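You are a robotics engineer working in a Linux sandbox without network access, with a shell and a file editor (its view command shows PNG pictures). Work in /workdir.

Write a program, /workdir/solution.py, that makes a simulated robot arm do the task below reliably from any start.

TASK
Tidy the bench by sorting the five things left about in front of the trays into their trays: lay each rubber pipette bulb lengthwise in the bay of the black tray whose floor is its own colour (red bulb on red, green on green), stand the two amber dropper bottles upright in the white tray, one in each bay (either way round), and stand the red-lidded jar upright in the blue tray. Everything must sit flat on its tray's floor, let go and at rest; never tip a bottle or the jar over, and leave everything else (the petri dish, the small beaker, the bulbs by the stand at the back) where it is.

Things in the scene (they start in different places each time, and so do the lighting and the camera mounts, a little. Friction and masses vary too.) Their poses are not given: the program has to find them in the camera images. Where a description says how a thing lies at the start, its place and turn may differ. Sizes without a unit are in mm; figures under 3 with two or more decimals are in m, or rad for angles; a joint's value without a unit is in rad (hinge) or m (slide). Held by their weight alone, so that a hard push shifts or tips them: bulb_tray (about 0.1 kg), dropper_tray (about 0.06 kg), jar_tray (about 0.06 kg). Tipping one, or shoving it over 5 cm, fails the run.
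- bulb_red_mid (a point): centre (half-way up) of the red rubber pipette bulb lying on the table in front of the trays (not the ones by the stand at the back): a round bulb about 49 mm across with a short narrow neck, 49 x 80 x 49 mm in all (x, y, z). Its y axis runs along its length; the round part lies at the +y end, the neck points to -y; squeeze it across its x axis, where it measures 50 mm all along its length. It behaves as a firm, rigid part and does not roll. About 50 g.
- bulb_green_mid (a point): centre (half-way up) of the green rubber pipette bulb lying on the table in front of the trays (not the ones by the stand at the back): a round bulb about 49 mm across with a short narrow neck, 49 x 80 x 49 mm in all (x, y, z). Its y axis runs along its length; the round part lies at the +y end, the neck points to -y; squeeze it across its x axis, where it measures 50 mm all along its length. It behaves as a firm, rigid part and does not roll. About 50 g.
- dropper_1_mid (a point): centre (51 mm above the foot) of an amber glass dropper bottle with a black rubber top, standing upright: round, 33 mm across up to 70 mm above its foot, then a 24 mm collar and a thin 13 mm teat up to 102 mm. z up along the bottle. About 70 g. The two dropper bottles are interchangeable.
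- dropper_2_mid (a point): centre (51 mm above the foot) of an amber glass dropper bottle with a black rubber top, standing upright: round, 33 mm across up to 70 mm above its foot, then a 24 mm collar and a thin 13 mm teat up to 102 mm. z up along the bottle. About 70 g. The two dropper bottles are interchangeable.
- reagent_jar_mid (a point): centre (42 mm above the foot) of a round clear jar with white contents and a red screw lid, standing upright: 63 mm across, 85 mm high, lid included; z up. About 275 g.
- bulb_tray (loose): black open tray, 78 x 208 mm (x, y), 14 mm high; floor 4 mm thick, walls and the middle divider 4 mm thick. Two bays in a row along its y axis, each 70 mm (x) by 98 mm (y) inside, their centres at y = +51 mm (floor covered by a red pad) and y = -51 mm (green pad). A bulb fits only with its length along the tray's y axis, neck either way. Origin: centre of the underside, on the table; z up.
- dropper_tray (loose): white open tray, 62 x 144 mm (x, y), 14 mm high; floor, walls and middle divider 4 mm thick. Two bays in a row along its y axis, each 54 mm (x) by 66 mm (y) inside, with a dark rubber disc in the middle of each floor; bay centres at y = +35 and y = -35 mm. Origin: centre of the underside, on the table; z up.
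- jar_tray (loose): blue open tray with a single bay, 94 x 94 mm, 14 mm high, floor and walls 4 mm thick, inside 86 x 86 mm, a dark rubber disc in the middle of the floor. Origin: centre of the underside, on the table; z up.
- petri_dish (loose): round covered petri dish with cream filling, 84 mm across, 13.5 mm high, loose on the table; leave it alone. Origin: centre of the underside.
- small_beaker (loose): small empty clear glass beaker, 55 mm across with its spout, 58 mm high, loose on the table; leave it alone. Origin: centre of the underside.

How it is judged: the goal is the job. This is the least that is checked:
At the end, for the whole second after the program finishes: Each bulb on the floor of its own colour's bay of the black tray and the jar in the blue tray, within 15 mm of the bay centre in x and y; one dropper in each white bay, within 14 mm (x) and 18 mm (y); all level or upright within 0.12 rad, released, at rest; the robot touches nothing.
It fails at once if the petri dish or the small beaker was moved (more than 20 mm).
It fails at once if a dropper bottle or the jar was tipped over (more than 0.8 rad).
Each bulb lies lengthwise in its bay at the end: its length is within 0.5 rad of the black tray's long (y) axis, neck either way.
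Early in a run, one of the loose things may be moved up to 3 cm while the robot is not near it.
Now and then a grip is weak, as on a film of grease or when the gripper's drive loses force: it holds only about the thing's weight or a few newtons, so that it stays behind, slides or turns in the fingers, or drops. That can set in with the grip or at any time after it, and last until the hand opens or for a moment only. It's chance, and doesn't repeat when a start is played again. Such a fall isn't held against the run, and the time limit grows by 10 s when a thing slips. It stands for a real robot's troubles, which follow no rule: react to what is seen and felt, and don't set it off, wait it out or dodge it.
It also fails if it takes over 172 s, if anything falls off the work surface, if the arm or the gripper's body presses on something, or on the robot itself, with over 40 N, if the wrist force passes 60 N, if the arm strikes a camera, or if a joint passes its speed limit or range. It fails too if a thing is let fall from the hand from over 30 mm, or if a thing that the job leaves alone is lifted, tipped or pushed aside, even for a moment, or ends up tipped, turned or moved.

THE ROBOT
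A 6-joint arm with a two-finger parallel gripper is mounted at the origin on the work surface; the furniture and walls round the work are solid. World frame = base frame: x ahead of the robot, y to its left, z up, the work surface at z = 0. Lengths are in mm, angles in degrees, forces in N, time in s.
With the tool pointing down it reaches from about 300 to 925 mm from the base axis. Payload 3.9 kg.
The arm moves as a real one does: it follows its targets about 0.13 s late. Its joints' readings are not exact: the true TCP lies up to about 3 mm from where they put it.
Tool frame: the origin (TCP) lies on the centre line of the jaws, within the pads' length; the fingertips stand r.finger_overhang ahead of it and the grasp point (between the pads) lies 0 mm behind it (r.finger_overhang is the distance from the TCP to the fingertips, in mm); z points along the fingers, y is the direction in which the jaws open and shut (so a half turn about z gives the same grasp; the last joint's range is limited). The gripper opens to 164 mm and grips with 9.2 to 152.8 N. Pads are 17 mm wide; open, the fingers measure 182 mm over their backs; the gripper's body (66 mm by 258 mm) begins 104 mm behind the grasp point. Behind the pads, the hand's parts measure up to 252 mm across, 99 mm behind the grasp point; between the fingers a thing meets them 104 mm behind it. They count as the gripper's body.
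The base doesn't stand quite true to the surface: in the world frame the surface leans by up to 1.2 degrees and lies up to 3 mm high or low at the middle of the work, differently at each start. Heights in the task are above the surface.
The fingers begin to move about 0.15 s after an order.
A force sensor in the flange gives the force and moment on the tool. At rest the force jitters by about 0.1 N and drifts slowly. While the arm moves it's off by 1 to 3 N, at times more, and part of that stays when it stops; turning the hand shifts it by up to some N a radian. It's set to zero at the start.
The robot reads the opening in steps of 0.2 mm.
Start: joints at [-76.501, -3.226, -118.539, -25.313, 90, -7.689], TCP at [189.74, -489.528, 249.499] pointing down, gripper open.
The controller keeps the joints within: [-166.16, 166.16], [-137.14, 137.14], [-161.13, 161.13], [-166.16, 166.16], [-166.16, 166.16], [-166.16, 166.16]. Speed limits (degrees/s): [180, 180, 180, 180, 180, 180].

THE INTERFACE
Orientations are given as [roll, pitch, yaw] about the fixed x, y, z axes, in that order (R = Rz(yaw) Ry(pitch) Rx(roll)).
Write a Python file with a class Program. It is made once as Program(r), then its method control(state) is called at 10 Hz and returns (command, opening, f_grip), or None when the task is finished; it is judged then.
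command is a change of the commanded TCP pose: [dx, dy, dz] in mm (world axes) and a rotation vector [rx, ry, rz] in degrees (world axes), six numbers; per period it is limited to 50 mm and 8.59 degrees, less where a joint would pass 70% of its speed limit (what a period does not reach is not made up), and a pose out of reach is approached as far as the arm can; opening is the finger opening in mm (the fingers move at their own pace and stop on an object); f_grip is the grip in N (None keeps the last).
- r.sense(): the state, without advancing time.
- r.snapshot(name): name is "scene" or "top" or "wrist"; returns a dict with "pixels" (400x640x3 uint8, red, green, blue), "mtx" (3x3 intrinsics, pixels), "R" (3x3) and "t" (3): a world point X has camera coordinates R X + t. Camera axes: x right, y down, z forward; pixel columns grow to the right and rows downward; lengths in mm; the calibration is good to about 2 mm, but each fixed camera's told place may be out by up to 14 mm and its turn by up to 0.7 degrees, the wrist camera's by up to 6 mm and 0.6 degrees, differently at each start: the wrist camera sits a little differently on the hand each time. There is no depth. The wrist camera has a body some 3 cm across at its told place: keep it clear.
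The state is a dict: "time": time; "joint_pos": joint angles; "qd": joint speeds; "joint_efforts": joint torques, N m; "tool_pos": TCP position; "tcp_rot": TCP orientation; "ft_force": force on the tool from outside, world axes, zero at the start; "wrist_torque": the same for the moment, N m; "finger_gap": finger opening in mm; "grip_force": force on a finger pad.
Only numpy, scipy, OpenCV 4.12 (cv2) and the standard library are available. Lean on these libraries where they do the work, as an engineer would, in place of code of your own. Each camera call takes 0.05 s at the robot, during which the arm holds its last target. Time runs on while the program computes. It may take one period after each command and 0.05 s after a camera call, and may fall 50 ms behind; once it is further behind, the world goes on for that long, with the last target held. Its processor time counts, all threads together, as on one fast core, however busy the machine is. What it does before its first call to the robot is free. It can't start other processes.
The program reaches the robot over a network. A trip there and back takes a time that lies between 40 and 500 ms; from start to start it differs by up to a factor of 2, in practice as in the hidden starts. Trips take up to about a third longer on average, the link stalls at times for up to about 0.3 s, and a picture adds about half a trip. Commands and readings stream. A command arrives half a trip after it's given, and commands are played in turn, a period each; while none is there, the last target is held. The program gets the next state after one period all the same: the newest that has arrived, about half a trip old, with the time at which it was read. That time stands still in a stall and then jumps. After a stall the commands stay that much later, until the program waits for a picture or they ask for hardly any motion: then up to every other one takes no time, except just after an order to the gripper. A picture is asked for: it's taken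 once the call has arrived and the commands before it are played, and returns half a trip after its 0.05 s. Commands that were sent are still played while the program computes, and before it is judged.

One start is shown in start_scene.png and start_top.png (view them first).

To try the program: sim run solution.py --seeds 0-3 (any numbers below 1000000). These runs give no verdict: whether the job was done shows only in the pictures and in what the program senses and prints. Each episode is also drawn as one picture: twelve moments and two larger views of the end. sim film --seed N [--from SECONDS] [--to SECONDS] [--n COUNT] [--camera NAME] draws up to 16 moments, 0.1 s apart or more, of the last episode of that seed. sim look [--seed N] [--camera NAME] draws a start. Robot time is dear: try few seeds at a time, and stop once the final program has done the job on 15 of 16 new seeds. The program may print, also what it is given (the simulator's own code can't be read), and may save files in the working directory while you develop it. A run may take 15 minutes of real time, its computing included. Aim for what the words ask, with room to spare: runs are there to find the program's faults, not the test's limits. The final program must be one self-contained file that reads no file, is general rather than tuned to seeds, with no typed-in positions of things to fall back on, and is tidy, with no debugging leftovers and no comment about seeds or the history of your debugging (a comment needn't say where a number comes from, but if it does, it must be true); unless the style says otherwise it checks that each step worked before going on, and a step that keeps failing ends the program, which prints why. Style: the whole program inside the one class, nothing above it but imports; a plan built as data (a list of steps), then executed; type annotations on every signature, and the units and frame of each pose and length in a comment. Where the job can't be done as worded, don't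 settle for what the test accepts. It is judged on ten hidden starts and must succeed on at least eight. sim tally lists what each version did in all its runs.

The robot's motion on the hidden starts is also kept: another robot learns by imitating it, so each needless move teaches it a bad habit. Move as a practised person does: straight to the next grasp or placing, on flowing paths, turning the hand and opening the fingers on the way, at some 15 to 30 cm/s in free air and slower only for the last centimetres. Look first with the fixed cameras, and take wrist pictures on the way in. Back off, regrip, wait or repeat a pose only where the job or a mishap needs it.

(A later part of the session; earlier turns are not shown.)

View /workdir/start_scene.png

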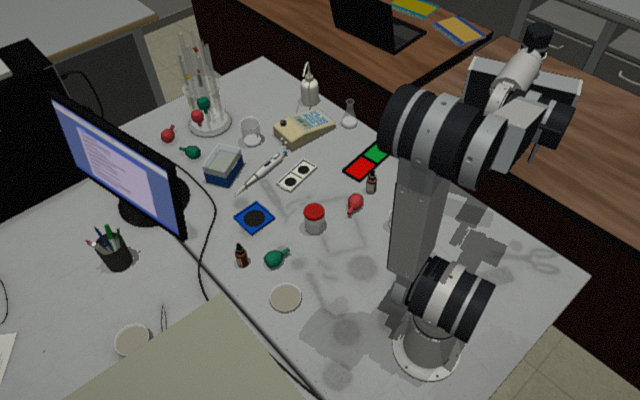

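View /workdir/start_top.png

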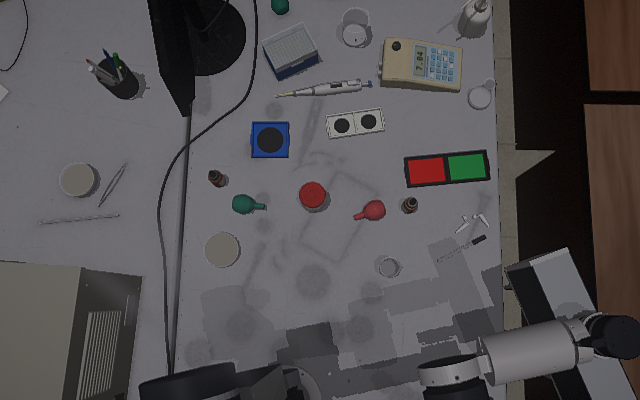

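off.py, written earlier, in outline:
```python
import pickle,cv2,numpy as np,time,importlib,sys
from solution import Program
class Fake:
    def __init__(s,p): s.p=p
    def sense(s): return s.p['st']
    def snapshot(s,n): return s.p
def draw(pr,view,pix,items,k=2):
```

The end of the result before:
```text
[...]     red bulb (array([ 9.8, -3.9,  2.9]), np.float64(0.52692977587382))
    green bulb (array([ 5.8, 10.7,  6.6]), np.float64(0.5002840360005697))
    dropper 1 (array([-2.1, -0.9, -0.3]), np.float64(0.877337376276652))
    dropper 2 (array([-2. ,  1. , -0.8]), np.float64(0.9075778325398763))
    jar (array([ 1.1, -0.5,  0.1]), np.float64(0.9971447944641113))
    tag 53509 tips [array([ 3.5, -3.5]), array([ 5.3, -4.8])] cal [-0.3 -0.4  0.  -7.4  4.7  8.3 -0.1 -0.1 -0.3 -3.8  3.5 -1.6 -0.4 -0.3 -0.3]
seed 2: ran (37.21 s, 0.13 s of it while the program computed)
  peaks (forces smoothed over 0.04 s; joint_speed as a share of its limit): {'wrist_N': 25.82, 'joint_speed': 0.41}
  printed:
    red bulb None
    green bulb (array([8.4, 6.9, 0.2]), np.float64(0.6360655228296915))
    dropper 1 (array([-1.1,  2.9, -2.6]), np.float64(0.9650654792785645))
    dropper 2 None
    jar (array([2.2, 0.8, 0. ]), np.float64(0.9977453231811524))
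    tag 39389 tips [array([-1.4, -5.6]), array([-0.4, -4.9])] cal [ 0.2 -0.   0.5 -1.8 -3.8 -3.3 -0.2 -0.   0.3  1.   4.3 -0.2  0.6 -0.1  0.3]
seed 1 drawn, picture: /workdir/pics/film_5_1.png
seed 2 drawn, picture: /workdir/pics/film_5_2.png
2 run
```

View /workdir/pics/film_5_2.png

```bash
cd /workdir; cat > show.py <<'E'
import sys,pickle,cv2,numpy as np
from off import *
import matplotlib
E
python3 -c "import matplotlib" ; cat > show.py <<'E'
import sys,pickle,cv2,numpy as np
from off import *
P,L=pickle.load(open(f'd/r{sys.argv[1]}.pkl','rb'))
ims=[]
sel=[int(a) for a in sys.argv[2:]] or range(2,len(P))
for i in sel:
    p=P[i]
    if 'm' not in p: continue
    pr=Program(Fake(p)); pr.calibration=p['cal']; pr.mount=p['mount']
    for it in pr.trays+pr.things:
        it.spot,b=p['items'][it.name]; it.bay=b or None
        if it.name==p['held']: pr.held=it
    its=[]
    for n,s,q,f in p['m']:
        it=[a for a in pr.trays+pr.things if a.name==n][0]
        if s is not None: it.spot=s; its.append(it)
    print(i,round(p['st']['time'],1),[(n,s,q,f) for n,s,q,f in p['m']])
    im=draw(pr,pr._picture(p['name']),p['pixels'],its,2 if p['name']=='wrist' else 3)
    im=np.ascontiguousarray(im[:600,240:1040] if p['name']=='wrist' else im[250:850,600:1400]); cv2.putText(im,str(i),(5,25),0,1,(0,0,255),2); ims.append(im)
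while len(ims)%3: ims.append(ims[0]*0)
cv2.imwrite('m.png',np.vstack([np.hstack(ims[i:i+3]) for i in range(0,len(ims),3)]))
E
cat > log.py <<'E'
import sys,pickle,numpy as np
np.set_printoptions(precision=1,suppress=True,linewidth=170)
P,L=pickle.load(open(f'd/r{sys.argv[1]}.pkl','rb'))
for st,p,o,fr,h,n in L:
    if float(sys.argv[2])<=st['time']<=float(sys.argv[3]): print(f"{st['time']:.2f}",fr,h,n,st['tool_pos'],p[:3],np.degrees(p[3:]),f"o{o:.0f} g{st['finger_gap']:.1f} f{st['grip_force']:.1f}",st['ft_force'])
E
python3 show.py 39389; python3 log.py 39389 2 16
```

View /workdir/m.png

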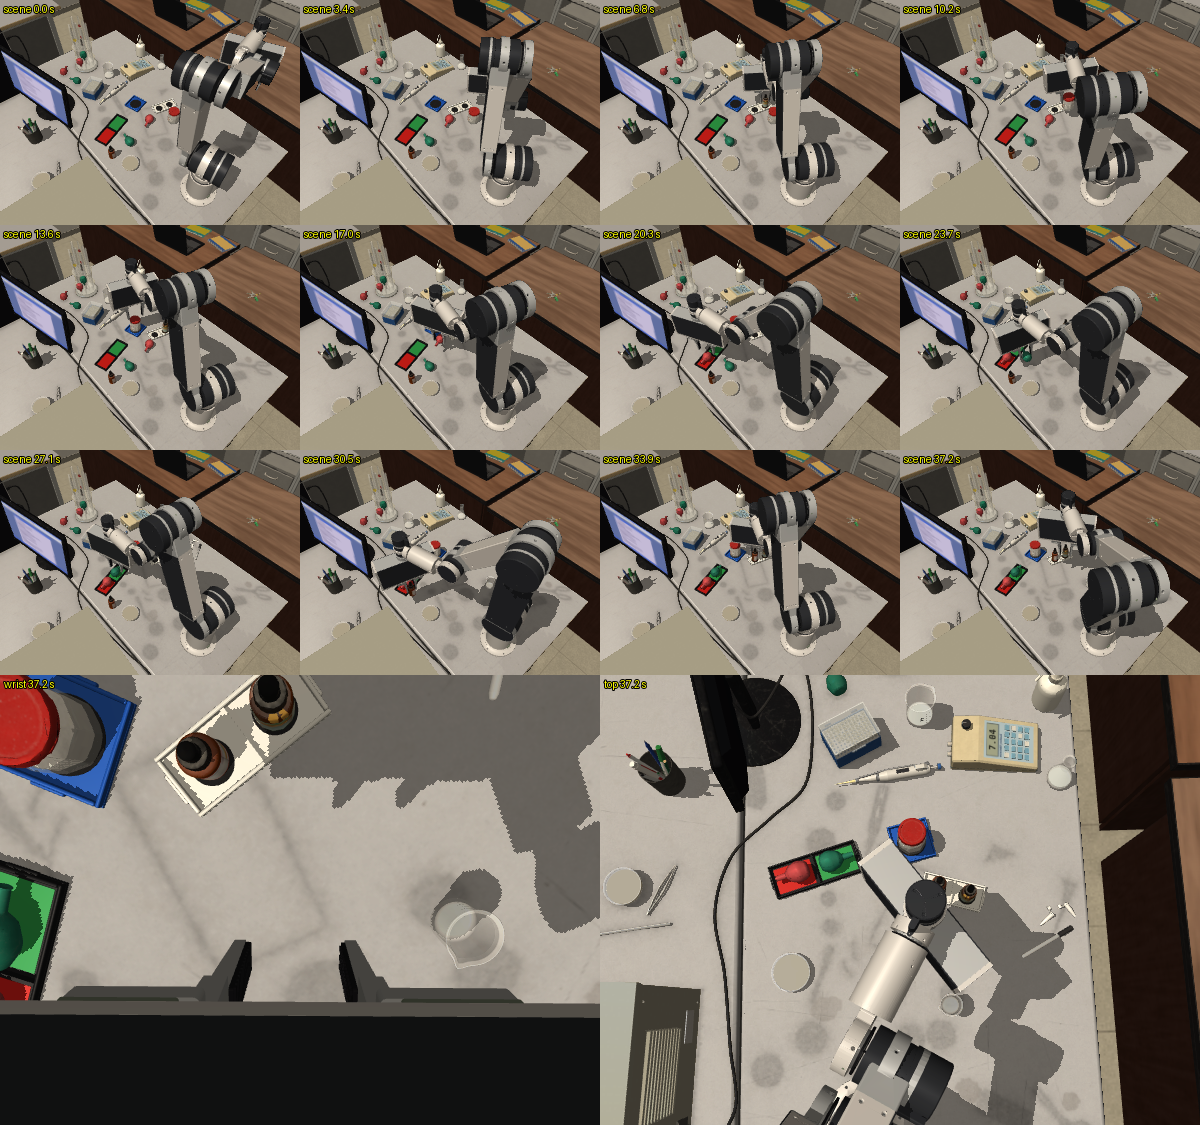

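```text
2 2.0 [('white tray', array([ 493.27, -213.13,    2.86]), 1.0, 1.0), ('dropper 1', array([ 373.73, -326.34,    0.  ]), 0.86, 1.0)]
3 4.9 [('white tray', array([ 493.88, -211.74,    2.85]), 1.0, 0.83)]
4 7.9 [('white tray', array([ 492.71, -211.54,    2.86]), 1.0, 0.54), ('red bulb', array([454.  , -83.34,   3.56]), 0.95, 1.0), ('dropper 1', array([ 481.25, -244.43,    0.23]), 0.98, 1.0), ('jar', array([ 375.62, -206.59,    0.  ]), 0.99, 0.9)]
5 11.2 [('blue tray', array([ 615.56, -121.12,    0.24]), 0.98, 0.46)]
6 14.5 [('white tray', array([ 491.65, -210.21,    2.86]), 1.0, 0.52), ('blue tray', array([ 614.15, -121.61,    0.23]), 0.98, 0.34), ('red bulb', array([453.06, -81.99,   3.56]), 0.96, 1.0), ('jar', array([ 614.22, -123.14,    0.26]), 1.0, 1.0)]
7 17.9 [('black tray', array([554.7 , 103.97,   0.29]), 0.99, 0.54), ('green bulb', array([428.32,  84.78,   1.45]), 0.87, 1.0)]
8 21.3 [('black tray', array([555.07, 103.15,   0.3 ]), 0.99, 0.59), ('red bulb', None, None, None), ('green bulb', array([429.39,  83.56,   1.45]), 0.99, 1.0)]
9 24.8 [('black tray', array([556.61, 103.05,   0.28]), 0.99, 0.2)]
10 28.2 [('red bulb', None, None, None), ('dropper 2', array([416.56, 201.83,   0.  ]), 0.88, 1.0)]
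11 32.2 [('white tray', array([ 493.4 , -211.41,    2.86]), 1.0, 0.44), ('blue tray', array([ 615.43, -122.43,    0.24]), 0.98, 0.34), ('dropper 1', array([ 486.16, -244.33,    0.23]), 0.93, 1.0), ('jar', array([ 615.43, -123.56,    0.26]), 0.99, 1.0)]
12 35.9 [('red bulb', None, None, None), ('green bulb', array([579.23,  61.01,   0.53]), 0.64, 1.0), ('dropper 1', array([ 482.53, -242.12,    0.23]), 0.97, 1.0), ('dropper 2', None, None, None), ('jar', array([ 617.79, -120.21,    0.26]), 1.0, 1.0)]
2.13 _grasp None 3 [ 380.3 -323.   141. ] [ 377.3 -324.5  125.9] [-51.7] o57 g57.1 f0.0 [-0.1  0.3 -0.1]
2.23 _grasp None 3 [ 380.6 -323.   140.6] [ 375.  -325.9  108.3] [-51.7] o57 g57.1 f0.0 [-0.2  0.1  0.8]
2.33 _grasp None 3 [ 380.2 -323.3  137.8] [ 373.9 -326.6   87.1] [-51.7] o57 g57.1 f0.0 [0.3 0.6 2. ]
2.43 _grasp None 3 [ 378.6 -324.6  128.5] [ 373.9 -326.6   69.5] [-51.7] o57 g57.1 f0.0 [-0.2  0.4  1.5]
2.53 _grasp None 3 [ 376.7 -326.   113.3] [ 373.9 -326.6   57.6] [-51.7] o57 g57.1 f0.0 [0.  0.6 1.4]
2.63 _grasp None 3 [ 375.3 -326.8   94.1] [ 373.9 -326.6   51.4] [-51.7] o57 g57.1 f0.0 [ 0.3 -0.4  0.1]
2.73 _grasp None 3 [ 374.5 -326.8   77.7] [ 373.9 -326.6   48.8] [-51.7] o57 g57.1 f0.0 [ 1.1  1.  -1.5]
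2.83 _grasp None 3 [ 374.2 -326.6   63.3] [ 373.9 -326.6   47.4] [-51.7] o57 g57.1 f0.0 [-0.6  0.8 -1.6]
2.93 _grasp None 3 [ 374.  -326.6   55. ] [ 373.9 -326.6   47.4] [-51.7] o0 g57.1 f0.0 [ 0.   0.8 -1.3]
3.03 _grasp None 3 [ 374.1 -326.7   50.8] [ 373.9 -326.6   47.4] [-51.7] o0 g57.1 f0.0 [ 0.2 -0.  -0.1]
3.11 _grasp None 3 [ 374.1 -326.9   49.1] [ 373.9 -326.6   47.4] [-51.7] o0 g57.1 f0.0 [0.4 0.1 0.2]
3.23 _grasp None 3 [ 374.1 -327.    48.2] [ 373.9 -326.6   47.4] [-51.7] o0 g55.3 f0.0 [ 0.3 -0.1  0.5]
3.33 _grasp None 3 [ 374.1 -327.1   48.1] [ 373.9 -326.6   47.4] [-51.7] o0 g43.2 f0.0 [0.4 0.3 0.6]
3.42 _carry dropper 1 3 [ 374.1 -327.1   48.1] [ 373.9 -326.6   51.6] [-51.7] o0 g31.7 f15.0 [ 0.6 -0.4  1.2]
3.52 _carry dropper 1 3 [ 374.1 -327.1   48.1] [ 373.9 -326.6   64.1] [-51.7] o0 g31.7 f15.0 [0.6 0.4 1.7]
3.62 _carry dropper 1 3 [ 374.1 -327.1   48.1] [ 373.9 -326.6   84.9] [-51.7] o0 g31.7 f15.0 [ 1.  -0.3  0.7]
3.73 _carry dropper 1 3 [ 373.1 -326.1   49.8] [ 373.9 -326.6  109.8] [-51.7] o0 g31.7 f15.0 [-0.2  0.4 -2.9]
3.83 _carry dropper 1 3 [ 373.  -325.9   58.6] [ 377.6 -324.   130.6] [-51.3] o0 g31.7 f15.0 [-0.3  0.8 -2.7]
3.93 _carry dropper 1 3 [ 373.2 -326.2   75.2] [ 388.5 -316.1  143.1] [-50.] o0 g31.7 f15.0 [ 0.6  0.8 -2.4]
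4.03 _carry dropper 1 3 [ 373.5 -326.6   95.4] [ 406.7 -302.9  147.2] [-47.8] o0 g31.7 f15.0 [-0.1 -0.5 -1.8]
4.12 _carry dropper 1 3 [ 375.8 -325.6  117.4] [ 428.5 -287.1  147.2] [-45.2] o0 g31.7 f15.0 [-2.2 -1.2  0.7]
4.23 _carry dropper 1 3 [ 384.2 -319.9  135.2] [ 450.4 -271.3  147.2] [-42.5] o0 g31.7 f15.0 [-2.1 -0.9  1.2]
4.33 _carry dropper 1 3 [ 397.2 -310.5  143.1] [ 468.5 -258.1  147.2] [-40.3] o0 g31.7 f15.0 [-0.5 -0.9  0.3]
4.43 _carry dropper 1 3 [ 418.  -295.5  146.8] [ 479.5 -250.2  147.2] [-39.] o0 g31.7 f15.0 [-0.8  0.2 -0.2]
4.53 _carry dropper 1 3 [ 438.9 -280.3  147.5] [ 483.1 -247.6  147.2] [-38.6] o0 g31.7 f15.0 [-0.6  0.9  0. ]
4.63 _set_down dropper 1 4 [ 458.  -266.2  147.5] [ 483.2 -247.1  143.6] [-38.6] o0 g31.7 f15.0 [ 1.4  1.5 -0. ]
4.97 _set_down dropper 1 4 [ 482.3 -248.4  147.6] [ 483.5 -246.3  132.7] [-38.6] o0 g31.7 f15.0 [-0.1  0.6 -0.9]
5.08 _set_down dropper 1 4 [ 482.7 -248.1  147.3] [ 483.7 -245.4  114.6] [-38.6] o0 g31.7 f15.0 [-0.6  1.3 -0.9]
5.17 _set_down dropper 1 4 [ 483.9 -248.4  145.4] [ 483.8 -245.    92.9] [-38.6] o0 g31.7 f15.0 [0.3 0.5 1.3]
5.28 _set_down dropper 1 4 [ 484.3 -247.7  136.9] [ 483.8 -245.    74.8] [-38.6] o0 g31.7 f15.0 [0.3 1.  1.6]
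5.37 _set_down dropper 1 4 [ 484.6 -247.   123.1] [ 483.8 -245.    62.6] [-38.6] o0 g31.7 f15.0 [0.  1.7 0.3]
5.47 _set_down dropper 1 4 [ 484.7 -246.4  103.7] [ 483.8 -245.    56.3] [-38.6] o0 g31.7 f15.0 [ 0.2  0.5 -0.6]
5.57 _set_down dropper 1 4 [ 484.4 -246.    84.6] [ 483.8 -245.    53.6] [-38.6] o0 g31.7 f15.0 [-0.1  1.5 -1.5]
5.67 _set_down dropper 1 4 [ 484.1 -245.7   69.8] [ 483.8 -245.    52.3] [-38.6] o0 g31.7 f15.0 [ 0.5  0.5 -2.3]
5.78 _set_down dropper 1 4 [ 483.9 -245.6   60.1] [ 483.8 -245.    51.4] [-38.6] o0 g31.7 f15.0 [ 0.3  0.5 -1. ]
5.86 _set_down dropper 1 4 [ 484.  -245.6   56.3] [ 483.8 -245.    50.5] [-38.6] o0 g31.7 f15.0 [ 0.   0.3 -0.9]
5.97 _set_down dropper 1 4 [ 484.1 -245.6   53.7] [ 483.8 -245.    49.6] [-38.6] o0 g31.7 f15.0 [ 0.   1.1 -0.5]
6.06 _set_down None 4 [ 484.9 -246.1   53.6] [ 483.8 -245.    53.1] [-38.6] o47 g31.7 f15.0 [-3.1  2.3 13.1]
6.17 _set_down None 4 [ 485.8 -246.6   53.6] [ 483.8 -245.    53.1] [-38.6] o47 g31.7 f15.0 [-4.5  4.3 21.5]
6.26 _set_down None 4 [ 486.3 -247.    53.6] [ 483.8 -245.    53.1] [-38.6] o47 g31.7 f15.0 [-3.8  3.3 24.1]
6.37 _set_down None 4 [ 485.5 -246.4   53.6] [ 483.8 -245.    53.1] [-38.6] o47 g32.3 f0.1 [1.3 0.  2. ]
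6.47 _reach None 4 [ 484.2 -245.6   53.2] [ 483.8 -245.    56.8] [-38.6] o47 g43.4 f0.0 [-0.1  0.9 -0. ]
6.57 _reach None 4 [ 484.1 -245.5   53.3] [ 483.8 -245.    67.6] [-38.6] o47 g46.4 f0.0 [-0.1  0.9 -0.1]
6.67 _reach None 4 [ 484.  -245.4   53.5] [ 483.8 -245.    85.8] [-38.6] o47 g46.9 f0.0 [ 0.   0.5 -0.6]
6.77 _reach None 4 [ 483.1 -244.8   55.1] [ 483.8 -245.   107.6] [-38.6] o47 g47.1 f0.0 [ 1.   1.1 -2.2]
6.86 _reach None 4 [ 482.9 -244.7   61.5] [ 480.5 -243.   125.7] [-38.4] o47 g47.1 f0.0 [ 0.5  1.2 -1.7]
6.97 _reach None 4 [ 483.1 -244.8   77.9] [ 470.3 -236.9  136.6] [-37.6] o87 g47.1 f0.0 [-0.2  0.4 -1.7]
7.08 _reach None 4 [ 483.3 -244.9   97.3] [ 453.4 -226.8  140.2] [-36.5] o87 g47.1 f0.0 [ 1.1  0.5 -0.8]
7.17 _reach None 4 [ 481.4 -243.7  116.5] [ 433.2 -214.7  140.2] [-35.] o87 g47.1 f0.0 [1.9 0.3 0.9]
7.27 _reach None 4 [ 475.8 -240.   130.4] [ 412.9 -202.6  140.2] [-33.6] o87 g47.5 f0.0 [ 2.3 -0.8  2.7]
7.38 _reach None 4 [ 461.7 -231.4  139.1] [ 396.  -192.5  140.2] [-32.4] o87 g59.7 f0.0 [1.4 0.3 1.5]
7.47 _reach None 4 [ 445.  -221.4  141.3] [ 385.9 -186.5  140.2] [-31.7] o87 g72.9 f0.0 [1.2 0.4 0.4]
7.57 _reach None 4 [ 425.2 -209.5  141.6] [ 382.5 -184.4  140.2] [-31.5] o87 g84.6 f0.0 [0.1 1.5 0.3]
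7.67 _grasp None 5 [ 407.1 -198.7  141.7] [ 382.  -186.3  136.8] [-31.5] o87 g86.8 f0.0 [-0.2  1.9  0.2]
8.01 _grasp None 5 [ 383.5 -185.   141.1] [ 380.3 -191.8  126.7] [-31.5] o87 g87.0 f0.0 [0.6 0.8 0.4]
8.09 _grasp None 5 [ 382.9 -184.9  140.7] [ 378.1 -199.2  109.7] [-31.5] o87 g87.0 f0.0 [0.3 1.5 1.2]
8.21 _grasp None 5 [ 382.4 -186.7  138.1] [ 376.4 -204.7   89.4] [-31.5] o87 g87.0 f0.0 [0.4 1.9 1.3]
8.30 _grasp None 5 [ 381.5 -190.5  131.2] [ 375.9 -206.6   72.4] [-31.5] o87 g87.0 f0.0 [0.3 2.6 1.9]
8.41 _grasp None 5 [ 379.7 -197.3  116.1] [ 375.9 -206.6   60.9] [-31.5] o87 g87.0 f0.0 [1.  1.  1.5]
8.50 _grasp None 5 [ 378.1 -202.6   99.4] [ 375.9 -206.6   54.9] [-31.5] o87 g87.0 f0.0 [ 0.3 -0.3 -0.2]
8.60 _grasp None 5 [ 376.7 -205.8   81.6] [ 375.9 -206.6   52.2] [-31.5] o87 g87.0 f0.0 [ 0.7  0.3 -1.1]
8.70 _grasp None 5 [ 376.1 -206.8   67.8] [ 375.9 -206.6   50.9] [-31.5] o87 g87.0 f0.0 [ 0.2  0.7 -1.2]
8.80 _grasp None 5 [ 375.8 -206.9   59.1] [ 375.9 -206.6   50.9] [-31.5] o0 g87.0 f0.0 [ 0.6  0.6 -0.3]
8.90 _grasp None 5 [ 375.8 -207.    54.5] [ 375.9 -206.6   50.9] [-31.5] o0 g87.0 f0.0 [ 0.7  1.3 -0.5]
9.01 _grasp None 5 [ 375.9 -207.1   52.3] [ 375.9 -206.6   50.9] [-31.5] o0 g87.0 f0.0 [0.  1.2 0.1]
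9.10 _grasp None 5 [ 375.9 -207.1   51.7] [ 375.9 -206.6   50.9] [-31.5] o0 g85.9 f0.0 [0.2 1.3 0.2]
9.20 _grasp None 5 [ 376.  -207.1   51.6] [ 375.9 -206.6   50.9] [-31.5] o0 g74.4 f0.0 [0.  1.1 0.3]
9.31 _carry jar 5 [ 376.  -207.1   51.5] [ 375.9 -206.6   54.9] [-31.5] o0 g65.3 f20.0 [0.1 1.4 1.1]
9.40 _carry jar 5 [ 376.  -207.1   51.5] [ 375.9 -206.6   67. ] [-31.5] o0 g65.3 f20.0 [-0.3  1.4  1.7]
9.51 _carry jar 5 [ 375.9 -207.1   51.6] [ 375.9 -206.6   87.1] [-31.5] o0 g65.3 f20.0 [ 0.6  0.3 -2.3]
9.60 _carry jar 5 [ 374.6 -206.1   53.2] [ 379.9 -205.1  111.3] [-31.2] o0 g65.3 f20.0 [-0.1  1.  -4.8]
9.62 _carry jar 5 [ 374.5 -206.    54. ] [ 392.1 -200.7  135.4] [-30.5] o0 g65.3 f20.0 [-0.3  1.3 -4.5]
9.80 _carry jar 5 [ 375.  -206.3   76.5] [ 412.5 -193.4  155.5] [-29.2] o0 g65.3 f20.0 [ 0.3  0.6 -0.4]
9.91 _carry jar 5 [ 375.7 -206.2   89.6] [ 436.9 -184.7  167.6] [-27.8] o0 g65.3 f20.0 [-0.4  0.1 -5.5]
10.00 _carry jar 5 [ 380.1 -204.7  107.2] [ 461.3 -175.9  171.6] [-26.3] o0 g65.3 f20.0 [-2.2  0.9 -2.9]
10.11 _carry jar 5 [ 393.2 -200.8  131.5] [ 485.7 -167.1  171.6] [-24.8] o0 g65.3 f20.0 [-1.4 -0.2 -2.4]
10.21 _carry jar 5 [ 412.2 -194.4  151. ] [ 510.1 -158.4  171.6] [-23.3] o0 g65.3 f20.0 [-1.3  0.2 -1. ]
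10.31 _carry jar 5 [ 435.2 -186.4  164.4] [ 534.5 -149.6  171.6] [-21.8] o0 g65.3 f20.0 [ 0.4  0.4 -1. ]
10.40 _carry jar 5 [ 457.1 -178.5  169.9] [ 558.9 -140.9  171.6] [-20.3] o0 g65.3 f20.0 [-0.8  1.  -1.4]
10.50 _carry jar 5 [ 481.1 -169.6  171.4] [ 583.3 -132.1  171.6] [-18.8] o0 g65.3 f20.0 [-0.5  1.4 -1.7]
10.59 _carry jar 5 [ 503.3 -161.6  171.6] [ 603.6 -124.8  171.6] [-17.6] o0 g65.3 f20.0 [-0.2  1.1 -2.3]
10.70 _carry jar 5 [ 529.7 -152.1  171.6] [ 615.8 -120.4  171.6] [-16.8] o0 g65.3 f20.0 [ 0.5  2.5 -2.4]
10.80 _carry jar 5 [ 554.1 -143.3  171.5] [ 619.9 -119.   171.6] [-16.6] o0 g65.3 f20.0 [-0.4  1.  -1.6]
10.90 _set_down jar 6 [ 577.7 -134.8  171.5] [ 619.2 -119.3  168.1] [-16.6] o0 g65.3 f20.0 [ 0.7  1.4 -1.1]
11.30 _set_down jar 6 [ 618.8 -119.7  171.7] [ 617.8 -120.   157.4] [-16.6] o0 g65.3 f20.0 [-0.1  1.8 -1.9]
11.38 _set_down jar 6 [ 619.2 -119.6  171.7] [ 616.3 -120.7  139.6] [-16.6] o0 g65.3 f20.0 [-0.2  1.1 -1.5]
11.49 _set_down jar 6 [ 620.  -119.8  169.9] [ 615.6 -121.1  118.2] [-16.6] o0 g65.3 f20.0 [ 0.2  1.1 -0.4]
11.59 _set_down jar 6 [ 619.3 -119.9  161.6] [ 615.6 -121.1   96.9] [-16.6] o0 g65.3 f20.0 [ 0.7  2.1 -0.5]
11.69 _set_down jar 6 [ 618.  -120.4  146.5] [ 615.6 -121.1   79.1] [-16.6] o0 g65.3 f20.0 [-0.2  1.4 -0.9]
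11.78 _set_down jar 6 [ 616.9 -120.7  129. ] [ 615.6 -121.1   67.1] [-16.6] o0 g65.3 f20.0 [-0.1  1.4 -1.2]
11.88 _set_down jar 6 [ 616.6 -120.9  109.2] [ 615.6 -121.1   60.8] [-16.6] o0 g65.3 f20.0 [ 0.3  0.8 -2.2]
12.00 _set_down jar 6 [ 616.1 -120.8   87.2] [ 615.6 -121.1   58.2] [-16.6] o0 g65.3 f20.0 [ 0.3  1.  -3. ]
12.10 _set_down jar 6 [ 615.7 -120.7   73.2] [ 615.6 -121.1   56.8] [-16.6] o0 g65.3 f20.0 [-0.1  2.  -3.9]
12.18 _set_down jar 6 [ 615.7 -120.8   66. ] [ 615.6 -121.1   55.9] [-16.6] o0 g65.3 f20.0 [ 0.7  2.  -2.9]
12.29 _set_down jar 6 [ 615.8 -121.    60.8] [ 615.6 -121.1   55. ] [-16.6] o0 g65.3 f20.0 [ 0.4  1.4 -2.7]
12.39 _set_down jar 6 [ 615.9 -121.3   58.6] [ 615.6 -121.1   54.1] [-16.6] o0 g65.3 f20.0 [ 0.1  1.5 -1.9]
12.50 _set_down None 6 [ 616.5 -121.6   57.9] [ 615.6 -121.1   57.4] [-16.6] o77 g65.3 f20.0 [-0.8  1.3  5.9]
12.60 _set_down None 6 [ 617.4 -121.9   57.9] [ 615.6 -121.1   57.4] [-16.6] o77 g65.3 f20.1 [-2.4  1.7 12.4]
12.69 _set_down None 6 [ 617.9 -122.1   57.9] [ 615.6 -121.1   57.4] [-16.6] o77 g65.3 f20.1 [-2.3  1.8 15.1]
12.79 _set_down None 6 [ 617.3 -121.9   57.9] [ 615.6 -121.1   57.4] [-16.6] o77 g65.8 f3.5 [0.7 1.  4.5]
12.89 _reach None 6 [ 616.1 -121.5   57.4] [ 615.6 -121.1   62. ] [-16.6] o77 g74.6 f0.0 [-0.4  2.   0.3]
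12.99 _reach None 6 [ 615.9 -121.5   57.6] [ 615.6 -121.1   75.9] [-16.6] o77 g76.8 f0.0 [0.1 1.2 0.4]
13.09 _reach None 6 [ 615.7 -121.4   57.7] [ 615.6 -121.1   99.1] [-16.6] o77 g77.0 f0.0 [ 0.2  1.5 -0.4]
13.20 _reach None 6 [ 614.5 -121.1   60.3] [ 612.3 -120.3  122.2] [-17.6] o77 g77.0 f0.0 [-0.4  1.6 -2.7]
13.29 _reach None 6 [ 614.3 -121.1   69. ] [ 602.2 -117.9  136.1] [-20.7] o74 g77.0 f0.0 [ 0.5  2.3 -2.4]
13.39 _reach None 6 [ 614.6 -121.2   87. ] [ 585.3 -114.   140.7] [-25.9] o74 g77.0 f0.0 [ 1.1  1.7 -1.8]
13.50 _reach None 6 [ 613.  -120.8  110.9] [ 565.1 -109.4  140.7] [-32.] o74 g77.0 f0.0 [1.8 1.  0.9]
13.59 _reach None 6 [ 607.5 -119.7  128. ] [ 544.9 -104.7  140.7] [-38.2] o74 g76.4 f0.0 [1.3 0.2 1.4]
13.69 _reach None 6 [ 594.9 -116.8  138.5] [ 524.7 -100.   140.7] [-44.4] o74 g74.2 f0.0 [1.8 0.6 1.3]
13.79 _reach None 6 [ 576.5 -112.5  141.3] [504.5 -95.3 140.7] [-50.6] o74 g74.0 f0.0 [0.8 0.2 0.3]
13.89 _reach None 6 [ 556.6 -107.9  141.8] [484.3 -90.6 140.7] [-56.7] o74 g74.0 f0.0 [0.3 1.1 0.3]
13.99 _reach None 6 [ 536.5 -103.2  141.9] [467.5 -86.7 140.7] [-61.9] o74 g74.0 f0.0 [0.1 0.3 0. ]
14.09 _reach None 6 [516.2 -98.5 141.9] [457.4 -84.4 140.7] [-65.] o74 g74.0 f0.0 [1.8 0.  0.2]
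14.20 _reach None 6 [494.6 -93.5 141.9] [454.  -83.6 140.7] [-66.] o74 g74.0 f0.0 [-0.3  0.2  0.2]
14.28 _grasp None 7 [479.4 -89.9 141.9] [453.9 -83.3 137.2] [-66.] o74 g74.0 f0.0 [-1.   0.8 -0. ]
14.62 _grasp None 7 [454.8 -84.2 141.6] [453.5 -82.7 126.8] [-66.1] o74 g74.0 f0.0 [0.3 0.2 0.3]
14.71 _grasp None 7 [454.5 -84.1 141.4] [453.2 -82.2 109.4] [-66.1] o74 g74.0 f0.0 [0.6 0.2 0.1]
14.82 _grasp None 7 [454.6 -84.1 138.5] [453.  -81.9  88.6] [-66.1] o74 g74.0 f0.0 [ 0.1 -0.6  1.6]
14.91 _grasp None 7 [454.3 -84.  131.9] [453.  -81.9  67.8] [-66.1] o74 g74.0 f0.0 [-0.6 -0.2  1.7]
15.01 _grasp None 7 [454.2 -83.8 118.8] [453.  -81.9  50.4] [-66.1] o74 g74.0 f0.0 [-0.4 -0.3  2.1]
15.12 _grasp None 7 [454.1 -83.4  97.2] [453.  -81.9  38.7] [-66.1] o74 g74.0 f0.0 [-0.1  0.2  1.5]
15.22 _grasp None 7 [453.8 -83.2  78.5] [453.  -81.9  32.5] [-66.1] o74 g74.0 f0.0 [ 0.6  0.7 -0.8]
15.32 _grasp None 7 [453.5 -83.1  58.7] [453.  -81.9  29.9] [-66.1] o74 g74.0 f0.0 [-0.3  0.4  0. ]
15.42 _grasp None 7 [453.1 -83.1  45.8] [453.  -81.9  28.5] [-66.1] o74 g74.0 f0.0 [ 0.4 -0.2 -0.8]
15.52 _grasp None 7 [453. -83.  37.] [453.  -81.9  28.5] [-66.1] o0 g74.0 f0.0 [-0.3 -0.2 -0.4]
15.61 _grasp None 7 [453.  -82.9  32.6] [453.  -81.9  28.5] [-66.1] o0 g74.0 f0.0 [-0.   0.  -0.1]
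15.72 _grasp None 7 [453.1 -82.7  30.2] [453.  -81.9  28.5] [-66.1] o0 g74.0 f0.0 [ 0.3 -0.5 -0. ]
15.82 _grasp None 7 [453.2 -82.5  29.4] [453.  -81.9  28.5] [-66.1] o0 g72.9 f0.0 [-0.1  0.2  0.1]
15.92 _grasp None 7 [453.2 -82.4  29.3] [453.  -81.9  28.5] [-66.1] o0 g61.4 f0.0 [-0.4  0.4  0.5]
Traceback (most recent call last):
  File "<string>", line 1, in <module>
    import matplotlib
ModuleNotFoundError: No module named 'matplotlib'
```

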